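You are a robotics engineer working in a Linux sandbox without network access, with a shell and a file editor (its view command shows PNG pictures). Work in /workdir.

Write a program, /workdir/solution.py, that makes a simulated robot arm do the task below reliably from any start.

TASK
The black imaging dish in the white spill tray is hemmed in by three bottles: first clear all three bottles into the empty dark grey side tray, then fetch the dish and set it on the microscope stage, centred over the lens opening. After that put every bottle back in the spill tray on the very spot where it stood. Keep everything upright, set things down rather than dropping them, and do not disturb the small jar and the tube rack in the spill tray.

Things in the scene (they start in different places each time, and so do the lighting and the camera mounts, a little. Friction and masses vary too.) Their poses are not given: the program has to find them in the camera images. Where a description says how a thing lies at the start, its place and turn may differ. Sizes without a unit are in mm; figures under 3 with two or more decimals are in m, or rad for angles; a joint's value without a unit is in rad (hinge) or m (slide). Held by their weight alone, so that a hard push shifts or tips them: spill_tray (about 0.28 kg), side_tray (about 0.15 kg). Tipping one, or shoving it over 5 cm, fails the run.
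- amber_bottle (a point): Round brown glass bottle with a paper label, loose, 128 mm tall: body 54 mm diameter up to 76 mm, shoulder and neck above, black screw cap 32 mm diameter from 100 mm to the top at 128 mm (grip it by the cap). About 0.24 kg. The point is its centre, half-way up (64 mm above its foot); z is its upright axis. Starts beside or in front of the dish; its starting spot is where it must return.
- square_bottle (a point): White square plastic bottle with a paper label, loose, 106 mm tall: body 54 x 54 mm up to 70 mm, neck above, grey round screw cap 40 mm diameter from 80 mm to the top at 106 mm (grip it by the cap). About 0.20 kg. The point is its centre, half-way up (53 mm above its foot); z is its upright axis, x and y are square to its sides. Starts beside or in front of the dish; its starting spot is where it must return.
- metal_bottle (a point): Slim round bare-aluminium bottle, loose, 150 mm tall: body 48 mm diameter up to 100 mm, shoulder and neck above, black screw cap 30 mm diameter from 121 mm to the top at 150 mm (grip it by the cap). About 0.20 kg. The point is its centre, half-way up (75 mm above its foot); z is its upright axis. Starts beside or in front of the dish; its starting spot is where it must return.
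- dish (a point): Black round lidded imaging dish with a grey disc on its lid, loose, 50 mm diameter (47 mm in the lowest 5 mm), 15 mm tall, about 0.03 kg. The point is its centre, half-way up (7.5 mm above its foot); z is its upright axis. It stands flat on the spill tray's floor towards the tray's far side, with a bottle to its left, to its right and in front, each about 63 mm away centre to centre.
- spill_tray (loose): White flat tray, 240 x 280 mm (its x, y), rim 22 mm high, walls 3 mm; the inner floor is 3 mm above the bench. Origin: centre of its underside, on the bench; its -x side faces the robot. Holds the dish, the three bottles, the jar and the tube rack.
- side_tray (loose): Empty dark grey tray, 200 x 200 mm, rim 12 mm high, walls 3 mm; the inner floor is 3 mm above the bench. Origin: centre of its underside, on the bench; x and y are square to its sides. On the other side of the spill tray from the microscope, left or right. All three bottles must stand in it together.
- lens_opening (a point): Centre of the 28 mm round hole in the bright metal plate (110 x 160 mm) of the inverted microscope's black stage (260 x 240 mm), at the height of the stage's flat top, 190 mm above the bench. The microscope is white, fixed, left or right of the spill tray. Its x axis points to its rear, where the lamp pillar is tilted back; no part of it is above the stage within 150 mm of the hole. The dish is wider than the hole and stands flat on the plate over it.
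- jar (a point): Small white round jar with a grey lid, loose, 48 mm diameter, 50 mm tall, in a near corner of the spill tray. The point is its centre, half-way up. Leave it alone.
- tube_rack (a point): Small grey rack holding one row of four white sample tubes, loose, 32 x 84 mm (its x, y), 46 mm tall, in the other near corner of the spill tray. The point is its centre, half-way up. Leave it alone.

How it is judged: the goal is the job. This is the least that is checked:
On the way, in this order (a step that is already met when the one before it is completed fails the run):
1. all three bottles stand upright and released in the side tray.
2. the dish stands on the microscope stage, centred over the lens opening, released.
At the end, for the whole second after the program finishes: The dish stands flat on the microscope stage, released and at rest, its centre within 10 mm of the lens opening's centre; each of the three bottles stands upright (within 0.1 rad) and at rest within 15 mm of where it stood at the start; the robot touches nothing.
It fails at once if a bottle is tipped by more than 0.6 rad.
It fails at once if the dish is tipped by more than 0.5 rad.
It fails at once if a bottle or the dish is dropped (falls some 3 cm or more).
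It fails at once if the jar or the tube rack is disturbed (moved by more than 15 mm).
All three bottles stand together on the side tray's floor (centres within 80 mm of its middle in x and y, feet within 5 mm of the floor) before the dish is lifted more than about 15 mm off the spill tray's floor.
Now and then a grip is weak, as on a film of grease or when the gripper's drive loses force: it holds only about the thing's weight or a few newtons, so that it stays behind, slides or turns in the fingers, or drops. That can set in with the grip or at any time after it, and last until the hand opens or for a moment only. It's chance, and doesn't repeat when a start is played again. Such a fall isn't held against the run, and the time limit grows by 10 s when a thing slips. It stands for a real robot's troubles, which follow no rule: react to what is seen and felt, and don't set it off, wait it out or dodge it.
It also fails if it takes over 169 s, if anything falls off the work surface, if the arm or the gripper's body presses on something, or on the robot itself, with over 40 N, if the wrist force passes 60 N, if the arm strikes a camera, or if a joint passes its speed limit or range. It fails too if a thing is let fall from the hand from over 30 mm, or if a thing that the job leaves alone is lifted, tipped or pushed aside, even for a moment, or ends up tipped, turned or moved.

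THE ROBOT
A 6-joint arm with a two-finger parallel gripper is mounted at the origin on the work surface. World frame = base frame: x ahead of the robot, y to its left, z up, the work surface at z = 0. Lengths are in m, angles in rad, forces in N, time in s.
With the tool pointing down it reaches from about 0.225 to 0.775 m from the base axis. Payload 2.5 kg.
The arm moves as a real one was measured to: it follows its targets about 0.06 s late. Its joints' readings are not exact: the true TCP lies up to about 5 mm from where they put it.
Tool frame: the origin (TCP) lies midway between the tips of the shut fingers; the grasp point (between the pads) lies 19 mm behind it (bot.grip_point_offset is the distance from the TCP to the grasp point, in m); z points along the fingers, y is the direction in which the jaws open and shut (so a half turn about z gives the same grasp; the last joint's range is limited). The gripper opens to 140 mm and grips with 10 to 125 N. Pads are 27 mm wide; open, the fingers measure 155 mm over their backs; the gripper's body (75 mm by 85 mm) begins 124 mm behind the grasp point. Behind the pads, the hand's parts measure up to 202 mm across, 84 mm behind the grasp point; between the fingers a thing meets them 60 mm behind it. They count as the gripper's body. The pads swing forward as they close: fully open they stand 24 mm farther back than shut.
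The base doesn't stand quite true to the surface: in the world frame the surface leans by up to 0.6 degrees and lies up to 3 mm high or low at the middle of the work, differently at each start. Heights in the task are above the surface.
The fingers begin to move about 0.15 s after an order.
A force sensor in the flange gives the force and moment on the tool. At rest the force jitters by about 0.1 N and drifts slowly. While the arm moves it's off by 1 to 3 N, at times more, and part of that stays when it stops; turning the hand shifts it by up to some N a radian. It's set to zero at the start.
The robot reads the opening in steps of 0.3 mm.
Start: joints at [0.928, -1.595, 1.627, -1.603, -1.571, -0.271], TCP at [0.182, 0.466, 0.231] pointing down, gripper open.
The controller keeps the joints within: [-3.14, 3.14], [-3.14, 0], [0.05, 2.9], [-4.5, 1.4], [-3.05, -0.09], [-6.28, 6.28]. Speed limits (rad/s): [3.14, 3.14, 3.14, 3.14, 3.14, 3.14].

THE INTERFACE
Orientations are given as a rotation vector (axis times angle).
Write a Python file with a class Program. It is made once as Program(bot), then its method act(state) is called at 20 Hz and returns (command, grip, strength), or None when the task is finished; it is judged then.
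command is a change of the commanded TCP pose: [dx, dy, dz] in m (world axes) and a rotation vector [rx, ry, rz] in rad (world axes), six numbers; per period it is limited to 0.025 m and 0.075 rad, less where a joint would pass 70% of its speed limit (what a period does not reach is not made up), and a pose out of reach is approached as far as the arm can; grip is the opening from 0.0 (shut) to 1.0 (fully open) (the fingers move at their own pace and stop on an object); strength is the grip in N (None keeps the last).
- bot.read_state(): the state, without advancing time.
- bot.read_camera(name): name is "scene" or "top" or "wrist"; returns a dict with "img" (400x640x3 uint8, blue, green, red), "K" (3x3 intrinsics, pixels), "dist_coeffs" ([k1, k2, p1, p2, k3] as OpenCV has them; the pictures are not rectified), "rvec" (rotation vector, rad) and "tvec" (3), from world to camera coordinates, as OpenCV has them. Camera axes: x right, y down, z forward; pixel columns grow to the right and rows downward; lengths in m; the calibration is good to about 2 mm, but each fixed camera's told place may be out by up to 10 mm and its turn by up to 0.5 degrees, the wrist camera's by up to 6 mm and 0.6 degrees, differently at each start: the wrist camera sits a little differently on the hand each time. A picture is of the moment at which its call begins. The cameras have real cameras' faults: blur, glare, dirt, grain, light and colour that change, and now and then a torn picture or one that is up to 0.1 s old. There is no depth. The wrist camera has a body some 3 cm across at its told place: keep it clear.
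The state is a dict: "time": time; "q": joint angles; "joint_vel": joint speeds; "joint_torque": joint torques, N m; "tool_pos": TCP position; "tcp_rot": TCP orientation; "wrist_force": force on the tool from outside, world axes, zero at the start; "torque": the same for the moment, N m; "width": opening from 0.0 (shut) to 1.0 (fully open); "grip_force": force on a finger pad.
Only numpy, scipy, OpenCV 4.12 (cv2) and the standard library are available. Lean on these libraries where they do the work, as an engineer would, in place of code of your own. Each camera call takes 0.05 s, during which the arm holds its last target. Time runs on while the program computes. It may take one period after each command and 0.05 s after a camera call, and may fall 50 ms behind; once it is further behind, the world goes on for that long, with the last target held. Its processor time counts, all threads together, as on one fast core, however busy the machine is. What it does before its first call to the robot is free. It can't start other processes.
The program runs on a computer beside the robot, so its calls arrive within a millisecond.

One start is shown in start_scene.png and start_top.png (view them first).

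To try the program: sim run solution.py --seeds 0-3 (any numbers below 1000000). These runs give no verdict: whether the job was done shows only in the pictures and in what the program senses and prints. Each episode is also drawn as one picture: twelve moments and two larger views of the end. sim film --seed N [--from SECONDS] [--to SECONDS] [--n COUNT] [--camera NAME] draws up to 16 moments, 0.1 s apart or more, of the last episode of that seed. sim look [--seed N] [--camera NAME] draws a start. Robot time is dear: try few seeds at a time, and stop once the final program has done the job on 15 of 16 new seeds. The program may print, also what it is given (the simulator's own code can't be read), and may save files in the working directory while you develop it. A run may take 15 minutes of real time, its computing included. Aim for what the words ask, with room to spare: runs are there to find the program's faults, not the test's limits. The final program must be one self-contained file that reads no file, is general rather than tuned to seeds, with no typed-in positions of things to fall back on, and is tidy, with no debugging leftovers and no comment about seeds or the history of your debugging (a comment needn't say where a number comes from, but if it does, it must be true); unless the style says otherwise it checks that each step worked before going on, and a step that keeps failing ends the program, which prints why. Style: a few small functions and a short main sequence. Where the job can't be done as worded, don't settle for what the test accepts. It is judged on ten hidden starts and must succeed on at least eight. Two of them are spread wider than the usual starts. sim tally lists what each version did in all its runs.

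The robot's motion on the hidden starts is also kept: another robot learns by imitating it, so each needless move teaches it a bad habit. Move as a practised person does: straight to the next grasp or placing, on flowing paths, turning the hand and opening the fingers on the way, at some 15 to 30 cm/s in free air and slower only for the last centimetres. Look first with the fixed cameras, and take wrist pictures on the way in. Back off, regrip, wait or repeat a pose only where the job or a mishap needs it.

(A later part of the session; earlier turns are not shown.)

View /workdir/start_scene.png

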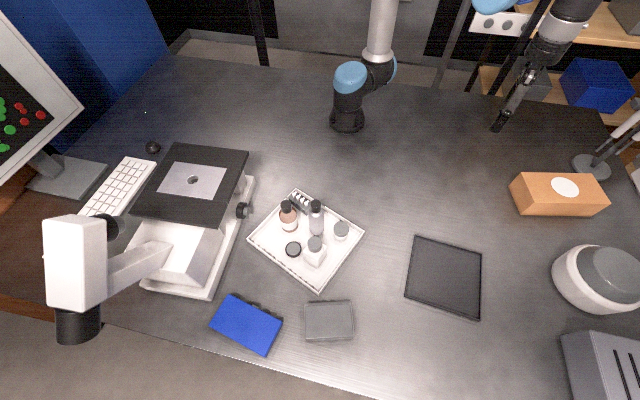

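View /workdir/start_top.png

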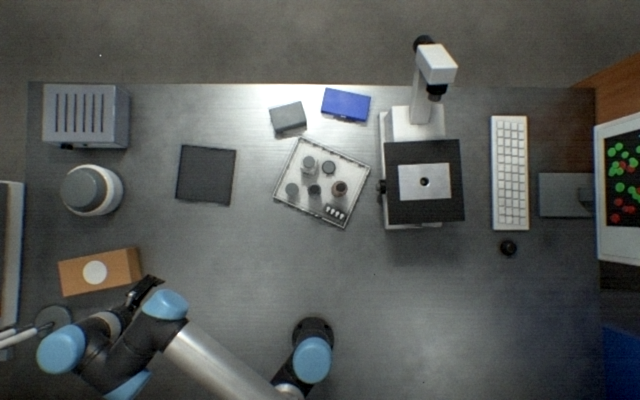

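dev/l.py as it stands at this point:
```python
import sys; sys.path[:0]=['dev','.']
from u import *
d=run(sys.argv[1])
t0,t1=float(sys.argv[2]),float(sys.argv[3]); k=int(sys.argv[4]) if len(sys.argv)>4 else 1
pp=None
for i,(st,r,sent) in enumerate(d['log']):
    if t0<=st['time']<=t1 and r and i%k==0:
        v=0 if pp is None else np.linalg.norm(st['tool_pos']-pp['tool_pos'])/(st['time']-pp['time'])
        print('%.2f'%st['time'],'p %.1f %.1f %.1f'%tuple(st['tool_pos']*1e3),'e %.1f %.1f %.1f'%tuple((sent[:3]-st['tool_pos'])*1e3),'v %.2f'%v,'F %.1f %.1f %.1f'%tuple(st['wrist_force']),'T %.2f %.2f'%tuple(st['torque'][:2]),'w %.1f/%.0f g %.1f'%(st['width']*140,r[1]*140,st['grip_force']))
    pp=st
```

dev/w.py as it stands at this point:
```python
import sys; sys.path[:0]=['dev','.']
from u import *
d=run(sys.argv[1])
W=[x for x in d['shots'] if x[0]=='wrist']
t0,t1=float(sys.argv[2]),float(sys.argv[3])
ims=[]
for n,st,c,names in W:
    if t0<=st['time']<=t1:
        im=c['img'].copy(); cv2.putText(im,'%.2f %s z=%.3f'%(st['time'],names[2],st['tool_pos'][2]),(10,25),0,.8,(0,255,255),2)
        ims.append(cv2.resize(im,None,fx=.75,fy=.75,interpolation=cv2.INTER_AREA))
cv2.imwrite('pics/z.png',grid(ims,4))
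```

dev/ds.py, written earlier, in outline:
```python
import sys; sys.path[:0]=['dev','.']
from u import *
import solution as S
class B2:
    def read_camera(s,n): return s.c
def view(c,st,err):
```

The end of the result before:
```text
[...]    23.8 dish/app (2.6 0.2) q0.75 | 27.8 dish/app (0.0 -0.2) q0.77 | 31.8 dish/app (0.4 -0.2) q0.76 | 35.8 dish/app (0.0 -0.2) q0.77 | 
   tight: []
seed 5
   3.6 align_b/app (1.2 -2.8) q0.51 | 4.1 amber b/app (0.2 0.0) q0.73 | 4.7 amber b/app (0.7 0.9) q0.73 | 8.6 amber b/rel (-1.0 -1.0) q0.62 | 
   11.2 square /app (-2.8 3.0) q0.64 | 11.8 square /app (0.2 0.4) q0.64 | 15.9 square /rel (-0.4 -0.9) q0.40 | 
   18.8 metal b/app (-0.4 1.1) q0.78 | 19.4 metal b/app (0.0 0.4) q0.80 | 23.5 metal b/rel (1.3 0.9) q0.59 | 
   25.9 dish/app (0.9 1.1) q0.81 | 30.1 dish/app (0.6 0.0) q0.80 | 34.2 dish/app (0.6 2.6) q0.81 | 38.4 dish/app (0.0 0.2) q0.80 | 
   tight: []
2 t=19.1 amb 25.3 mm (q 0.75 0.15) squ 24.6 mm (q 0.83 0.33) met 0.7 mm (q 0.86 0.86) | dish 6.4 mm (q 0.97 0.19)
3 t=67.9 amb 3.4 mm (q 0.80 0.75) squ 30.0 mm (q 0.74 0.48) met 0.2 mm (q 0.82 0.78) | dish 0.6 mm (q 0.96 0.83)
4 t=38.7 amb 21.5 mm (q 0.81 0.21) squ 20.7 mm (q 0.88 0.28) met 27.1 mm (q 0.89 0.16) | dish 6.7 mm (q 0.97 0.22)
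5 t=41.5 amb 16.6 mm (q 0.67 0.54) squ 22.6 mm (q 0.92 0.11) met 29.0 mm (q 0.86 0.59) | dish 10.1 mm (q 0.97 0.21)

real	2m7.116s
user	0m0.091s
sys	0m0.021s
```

```bash
cd /workdir; python3 dev/l.py 4 23.7 25.2; python3 dev/w.py 2 11 20
```

View /workdir/pics/z.png

View /workdir/pics/end.png

```text
23.74 p 661.1 -83.0 75.1 e 0.7 1.4 -16.1 v 0.15 F 1.1 0.3 1.1 T 0.10 -0.09 w 69.9/70 g 0.0
23.79 p 661.7 -81.8 67.6 e 0.1 0.2 -16.3 v 0.15 F 2.2 -0.2 0.7 T 0.05 -0.06 w 69.9/70 g 0.0
23.89 p 661.5 -81.4 57.5 e 0.3 -0.2 -13.5 v 0.10 F 0.6 0.3 3.2 T 0.00 0.01 w 69.9/70 g 0.0
23.94 p 662.1 -81.6 52.4 e -0.2 0.0 -15.1 v 0.10 F 1.4 -0.2 0.2 T -0.02 -0.03 w 69.9/70 g 0.0
23.99 p 662.0 -81.6 45.3 e 0.0 0.0 -13.8 v 0.14 F 1.1 0.3 -0.2 T -0.01 -0.01 w 69.9/70 g 0.0
24.04 p 661.9 -81.6 38.3 e 0.4 0.0 -11.7 v 0.14 F 3.8 1.0 0.4 T -0.04 -0.03 w 69.9/70 g 0.0
24.09 p 661.9 -81.5 32.3 e 0.6 -0.0 -9.6 v 0.12 F 1.9 0.0 0.7 T -0.02 -0.01 w 69.9/70 g 0.0
24.14 p 662.1 -81.5 27.2 e 0.8 0.0 -7.9 v 0.10 F 2.0 0.1 -0.0 T -0.02 -0.01 w 69.9/70 g 0.0
24.19 p 662.4 -81.5 23.1 e 0.9 0.0 -6.7 v 0.08 F 2.3 0.5 -0.0 T -0.02 -0.02 w 69.9/70 g 0.0
24.24 p 662.8 -81.5 19.7 e 0.8 0.1 -6.1 v 0.07 F 1.4 0.3 -0.2 T -0.03 -0.03 w 69.9/70 g 0.0
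24.29 p 663.2 -81.5 16.6 e 0.7 0.1 -5.6 v 0.06 F 1.2 -0.0 0.1 T 0.01 -0.03 w 69.9/70 g 0.0
24.34 p 663.5 -81.4 13.8 e 0.6 0.0 -4.9 v 0.06 F 0.7 -0.3 -0.8 T 0.00 -0.00 w 69.9/70 g 0.0
24.39 p 663.8 -81.4 11.3 e 0.5 0.0 -4.2 v 0.05 F 1.0 0.6 -0.4 T 0.00 -0.03 w 69.9/70 g 0.0
24.44 p 664.0 -81.4 9.1 e 0.3 0.0 -3.4 v 0.04 F 1.1 -0.2 -0.5 T -0.02 -0.02 w 69.9/70 g 0.0
24.49 p 664.2 -81.4 7.3 e 0.2 -0.0 -2.8 v 0.04 F 1.5 0.1 -1.4 T -0.01 -0.03 w 69.9/70 g 0.0
24.54 p 664.3 -81.4 5.8 e 0.1 -0.0 -2.3 v 0.03 F 0.9 0.5 0.2 T -0.02 -0.03 w 69.9/70 g 0.0
24.59 p 664.3 -81.4 4.6 e 0.1 -0.0 -2.1 v 0.02 F 1.0 0.5 0.1 T -0.01 -0.03 w 69.9/70 g 0.0
24.64 p 664.4 -81.4 3.6 e 0.0 -0.0 -2.1 v 0.02 F 1.3 0.3 0.5 T -0.02 -0.04 w 69.9/70 g 0.0
24.69 p 664.4 -81.4 2.6 e 0.0 -0.0 -2.1 v 0.02 F 1.7 1.2 0.9 T 0.00 -0.01 w 69.9/70 g 0.3
24.74 p 664.5 -81.4 2.2 e -0.0 0.0 0.1 v 0.01 F -6.5 2.8 22.8 T 0.91 3.38 w 70.1/70 g 11.4
24.79 p 664.7 -81.4 2.3 e -0.0 0.0 -0.0 v 0.00 F -4.0 1.9 17.6 T 0.63 2.54 w 70.1/70 g 8.5
24.84 p 664.7 -81.4 2.6 e 0.0 -0.0 -0.3 v 0.01 F 0.3 0.3 1.1 T 0.04 0.32 w 70.1/70 g 0.5
24.89 p 664.7 -81.4 2.6 e -0.0 -0.0 -0.3 v 0.00 F -0.2 0.6 2.0 T 0.11 0.45 w 70.1/70 g 1.0
24.94 p 664.8 -81.5 2.5 e -0.1 0.0 -0.2 v 0.00 F -0.2 0.5 3.0 T 0.11 0.54 w 70.1/70 g 1.5
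24.99 p 664.7 -81.5 2.5 e -0.0 0.0 -0.2 v 0.00 F -0.1 0.3 3.1 T 0.13 0.54 w 70.1/70 g 1.6
25.04 p 664.7 -81.5 2.5 e -0.0 0.0 -0.2 v 0.00 F -0.5 0.5 3.6 T 0.12 0.56 w 70.1/70 g 1.7
25.09 p 664.7 -81.5 2.5 e -0.0 0.0 -0.0 v 0.00 F -0.3 0.6 3.5 T 0.11 0.54 w 70.1/70 g 1.7
25.14 p 664.7 -81.5 2.6 e -0.0 0.0 0.8 v 0.00 F -0.3 0.6 2.6 T 0.10 0.43 w 70.1/70 g 1.3
25.19 p 664.7 -81.4 2.7 e 0.0 -0.0 2.9 v 0.00 F 1.1 0.4 -0.4 T 0.00 -0.02 w 69.9/70 g 0.0
```

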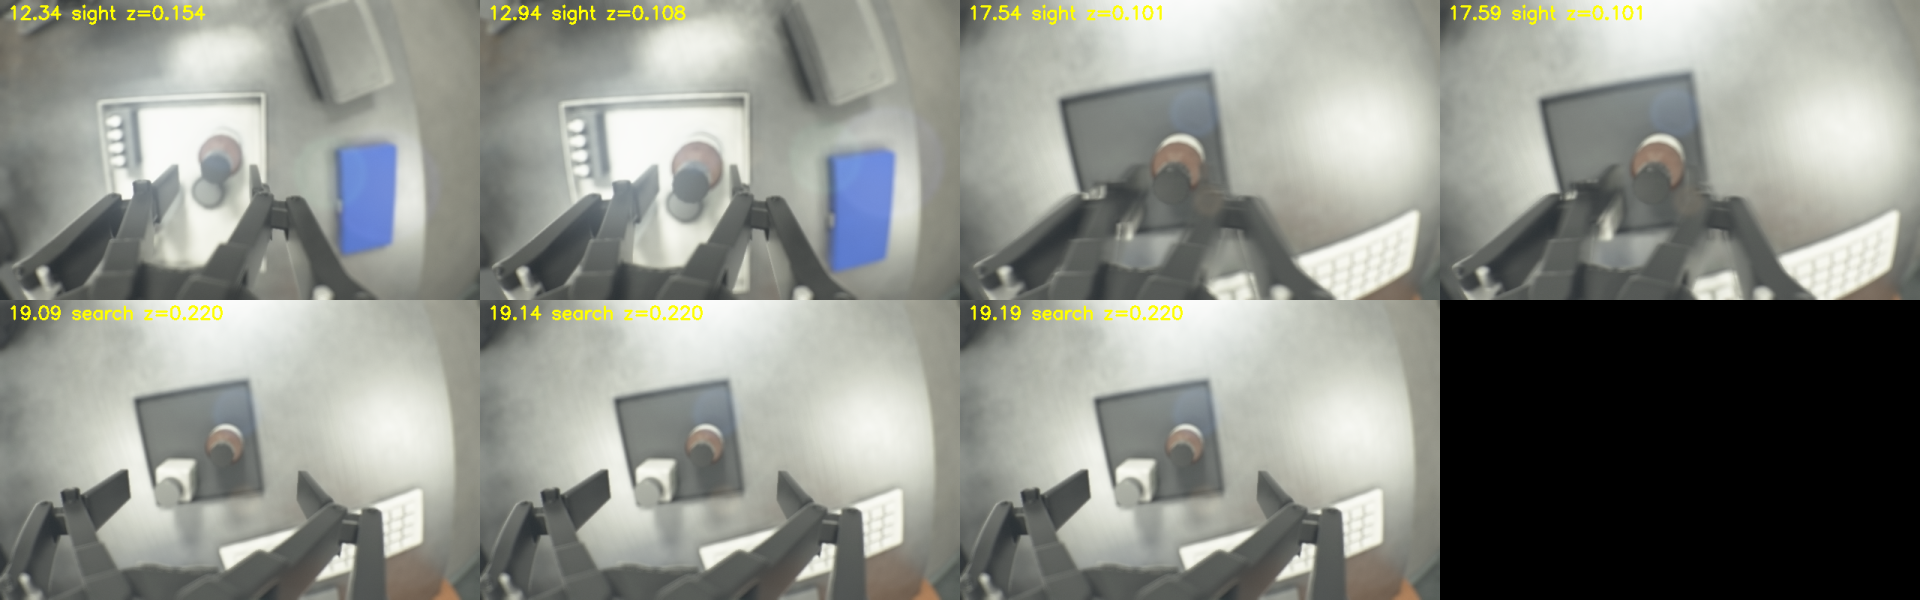

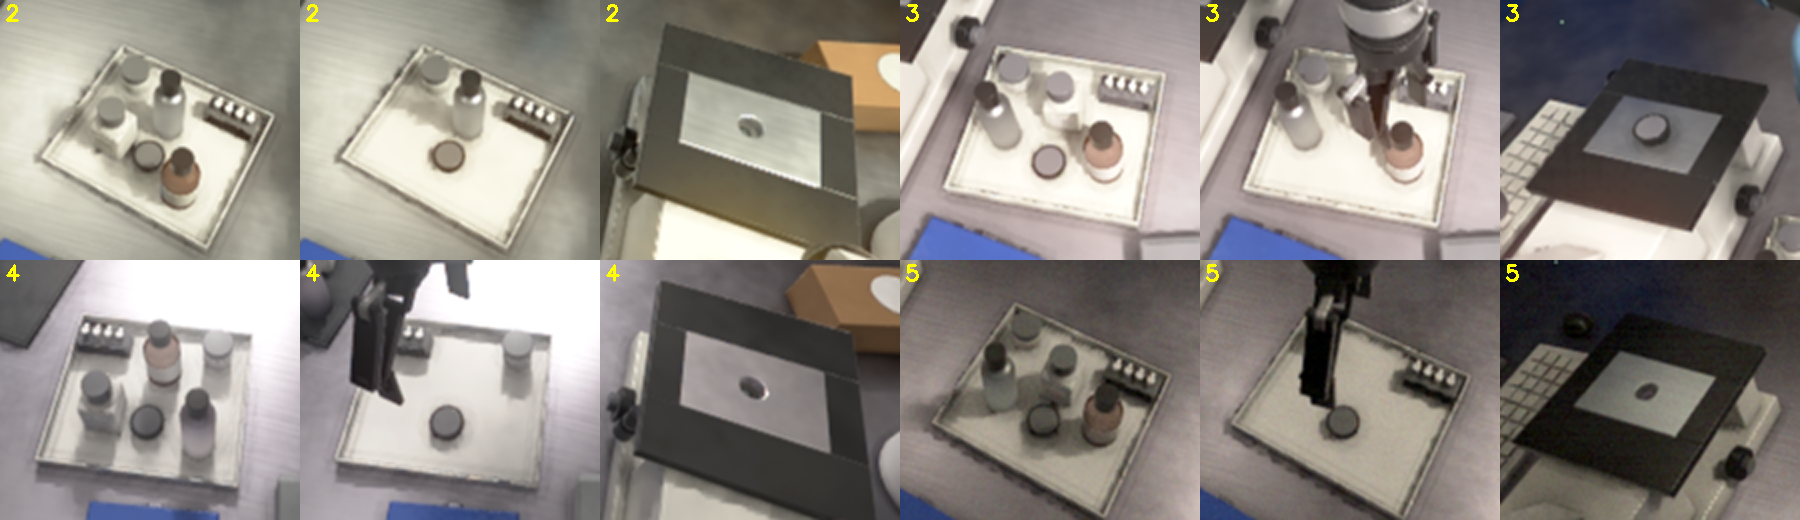

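```bash
cd /workdir; cat > dev/t9.py <<'E'
from ds import *
for s in (2,3,4,5,6,7,8,9):
    d=run(s); err=[f[4] for f in d['fits'] if f[1]=='calibrate_camera'][0]
    # touch height
    zt=None
    for st,r,_ in d['log']:
        if st['tool_pos'][2]<.015 and st['width']>.45 and st['wrist_force'][2]>4.5:
            zt=st['tool_pos'][2]+(.0045 if st['width']<.53 else .0062); tt=st['time']; break
    if zt is None: continue
    i=[k for k,l in enumerate(d['log']) if l[0]['time']>=tt][0]; p=d['bel'][i]['dish'].copy(); p[2]=.003
    rays=[]
    for cam,st,c,names in d['shots']:
        if cam!='wrist' or not 1<st['time']<tt: continue
        v=view(c,st,err); f,q=S.climb(lambda x:v.match_thing('dish',x),p,(.008,.008,0),[.001]*3)
        if q>.55:
            e=v.eye-S.UP*.014; sl=(f-e)[:2]/(f-e)[2]; rays.append((f[:2],sl,q,st['time'],np.abs(st['joint_vel']).max()))
    for tag,rr in (('all',rays),('still',[r for r in rays if r[4]<.15 or r is rays[-1]])):
        A=np.vstack([np.c_[np.eye(2),-r[1]] for r in rr]); b=np.hstack([r[0] for r in rr])
        x=np.linalg.lstsq(A,b,rcond=None)[0]
        print(s,tag,len(rr),'touch %.1f tri %.1f'%(zt*1e3,3+x[2]*1e3),'res %.1f'%(np.std(A@x-b)*1e3),'spread %.2f'%np.linalg.norm(np.std([r[1] for r in rr],0)))
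E
python3 dev/t9.py
cat > dev/t10.py <<'E'
from ds import *
D=[x for x in dataset([2,3,4,5,6,7,8,9]) if x[1]!='dish' or True]
V={id(x[5]):x[5] for x in D}.values()
def prep(v,sig,soft,col):
    im=cv2.GaussianBlur(np.float32(v.image),(0,0),sig); g=cv2.cvtColor(im,cv2.COLOR_BGR2GRAY)
    sl=lambda c:cv2.merge([cv2.Sobel(c,5,1,0),cv2.Sobel(c,5,0,1)])
    a=sl(g)
    if col:
        b=sl(cv2.GaussianBlur(im[...,2]-im[...,1],(0,0),1))*col
        sg=np.where((a*b).sum(-1,keepdims=True)<0,-1,1).astype(np.float32)
        a=a+sg*b
    v.edges=a/np.sqrt((a*a).sum(-1)+(8*soft*(cv2.blur(g,(7,7))+25))**2)[...,None]
rng=np.random.default_rng(0)
def ev(f,tag):
    T=[];M=[];W=[]
    for s,n,e,p,k,v,st in D:
        if n=='dish': continue
        b,q=S.climb(lambda x:f(v,n,x),p,(.006,.006,0),[.0015]*3,2)
        # null: same picture, places without the thing
        c=S.at_height(S.grid((-.1,-.1),(.1,.1),.004).reshape(-1,2),0)+b
        px=v.project(c+S.UP*S.SHAPES[n].top); ok=(px[:,1]<205)&(px[:,1]>15)&(np.linalg.norm(c-b,axis=1)>.02)
        if k=='wide':
            for s2,n2,e2,p2,k2,v2,_ in D:
                if v2 is v and n2!=n: ok&=np.linalg.norm(px-v.project(p2+S.UP*S.SHAPES[n2].top),axis=1)>20
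        sc=f(v,n,c[ok]); nul=np.percentile(sc,99)
        T.append(q);M.append(q/nul)
        if k=='wide': W.append(q-sc.max())
    print(tag,'true min/p5/p50 %.2f %.2f %.2f'%tuple(np.percentile(T,[0,5,50])),'ratio to null99 %.2f %.2f %.2f'%tuple(np.percentile(M,[0,5,50])),'wide margin %.2f %.2f %.2f'%tuple(np.percentile(W,[0,10,50])))
def mk(w,wb):
    def f(v,n,feet):
        r,lo,top,body=S.SHAPES[n][:4]
        s=(1-w-wb)*v.match(feet[...,None,:]+S.at_height(S.circle(r-.001,28),top),False)
        if w: s=s+w*v.match(S.silhouette(v.eye,feet,r,lo,top),SG)
        if wb: s=s+wb*v.match(feet[...,None,:]+S.at_height(S.circle(dict(a=.026,m=.023,s=.029)[n[0]],20),dict(a=.078,m=.102,s=.069)[n[0]]),False)
        return s
    return f
for sig,soft,col in ((.8,.03,0),(1.1,.015,0),(1.1,.008,0),(1.1,.015,1),(1.1,.008,1)):
    for v in V: prep(v,sig,soft,col)
    for SG,a in ((True,(.25,0)),(False,(.35,0)),(False,(.3,.2)),(True,(.2,.2))):
        ev(mk(*a),(sig,soft,col,SG,a))
E
python3 dev/t10.py
```

```text
3 all 6 touch 4.2 tri 0.8 res 0.5 spread 0.18
3 still 3 touch 4.2 tri -0.0 res 0.3 spread 0.18
4 all 6 touch 6.7 tri 4.4 res 0.5 spread 0.16
4 still 4 touch 6.7 tri 4.1 res 0.5 spread 0.16
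5 all 6 touch 3.6 tri 2.3 res 0.6 spread 0.15
5 still 3 touch 3.6 tri 1.0 res 0.4 spread 0.15
6 all 6 touch 5.8 tri 3.0 res 0.4 spread 0.19
6 still 3 touch 5.8 tri 4.6 res 0.1 spread 0.18
7 all 7 touch 5.6 tri 2.7 res 1.4 spread 0.28
7 still 4 touch 5.6 tri 3.4 res 1.5 spread 0.32
8 all 6 touch 3.8 tri 4.3 res 0.3 spread 0.15
8 still 3 touch 3.8 tri 4.4 res 0.3 spread 0.15
9 all 8 touch 3.3 tri 0.4 res 1.0 spread 0.33
9 still 4 touch 3.3 tri -0.0 res 0.9 spread 0.39
(0.8, 0.03, 0, True, (0.25, 0)) true min/p5/p50 0.26 0.39 0.64 ratio to null99 1.27 1.53 2.55 wide margin 0.00 0.12 0.29
(0.8, 0.03, 0, False, (0.35, 0)) true min/p5/p50 0.26 0.43 0.65 ratio to null99 1.20 1.55 2.40 wide margin -0.03 0.09 0.28
(0.8, 0.03, 0, False, (0.3, 0.2)) true min/p5/p50 0.25 0.40 0.58 ratio to null99 1.22 1.49 2.33 wide margin 0.04 0.06 0.28
(0.8, 0.03, 0, True, (0.2, 0.2)) true min/p5/p50 0.25 0.37 0.59 ratio to null99 1.31 1.48 2.53 wide margin 0.01 0.10 0.30
(1.1, 0.015, 0, True, (0.25, 0)) true min/p5/p50 0.35 0.45 0.73 ratio to null99 1.17 1.47 2.22 wide margin -0.00 0.12 0.29
(1.1, 0.015, 0, False, (0.35, 0)) true min/p5/p50 0.35 0.51 0.72 ratio to null99 1.10 1.49 2.11 wide margin 0.00 0.10 0.27
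(1.1, 0.015, 0, False, (0.3, 0.2)) true min/p5/p50 0.33 0.48 0.64 ratio to null99 1.18 1.47 2.06 wide margin 0.03 0.10 0.28
(1.1, 0.015, 0, True, (0.2, 0.2)) true min/p5/p50 0.35 0.43 0.66 ratio to null99 1.17 1.45 2.22 wide margin -0.00 0.10 0.28
(1.1, 0.008, 0, True, (0.25, 0)) true min/p5/p50 0.42 0.49 0.75 ratio to null99 1.12 1.42 2.09 wide margin -0.02 0.09 0.26
(1.1, 0.008, 0, False, (0.35, 0)) true min/p5/p50 0.42 0.56 0.74 ratio to null99 1.10 1.48 1.98 wide margin 0.04 0.09 0.24
(1.1, 0.008, 0, False, (0.3, 0.2)) true min/p5/p50 0.41 0.53 0.68 ratio to null99 1.10 1.43 1.93 wide margin 0.02 0.11 0.26
(1.1, 0.008, 0, True, (0.2, 0.2)) true min/p5/p50 0.37 0.47 0.69 ratio to null99 1.09 1.39 2.07 wide margin -0.01 0.10 0.27
(1.1, 0.015, 1, True, (0.25, 0)) true min/p5/p50 0.39 0.46 0.74 ratio to null99 1.17 1.54 2.21 wide margin -0.01 0.13 0.28
(1.1, 0.015, 1, False, (0.35, 0)) true min/p5/p50 0.39 0.53 0.73 ratio to null99 1.15 1.54 2.12 wide margin 0.06 0.14 0.28
(1.1, 0.015, 1, False, (0.3, 0.2)) true min/p5/p50 0.36 0.50 0.67 ratio to null99 1.14 1.48 2.14 wide margin 0.03 0.15 0.27
(1.1, 0.015, 1, True, (0.2, 0.2)) true min/p5/p50 0.39 0.45 0.68 ratio to null99 1.18 1.47 2.23 wide margin 0.04 0.13 0.28
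(1.1, 0.008, 1, True, (0.25, 0)) true min/p5/p50 0.44 0.50 0.76 ratio to null99 1.14 1.42 2.11 wide margin -0.03 0.10 0.27
(1.1, 0.008, 1, False, (0.35, 0)) true min/p5/p50 0.42 0.58 0.76 ratio to null99 1.13 1.50 1.99 wide margin 0.06 0.10 0.25
(1.1, 0.008, 1, False, (0.3, 0.2)) true min/p5/p50 0.40 0.53 0.70 ratio to null99 1.09 1.45 1.95 wide margin 0.02 0.14 0.26
(1.1, 0.008, 1, True, (0.2, 0.2)) true min/p5/p50 0.38 0.49 0.71 ratio to null99 1.11 1.38 2.08 wide margin 0.03 0.12 0.26
```

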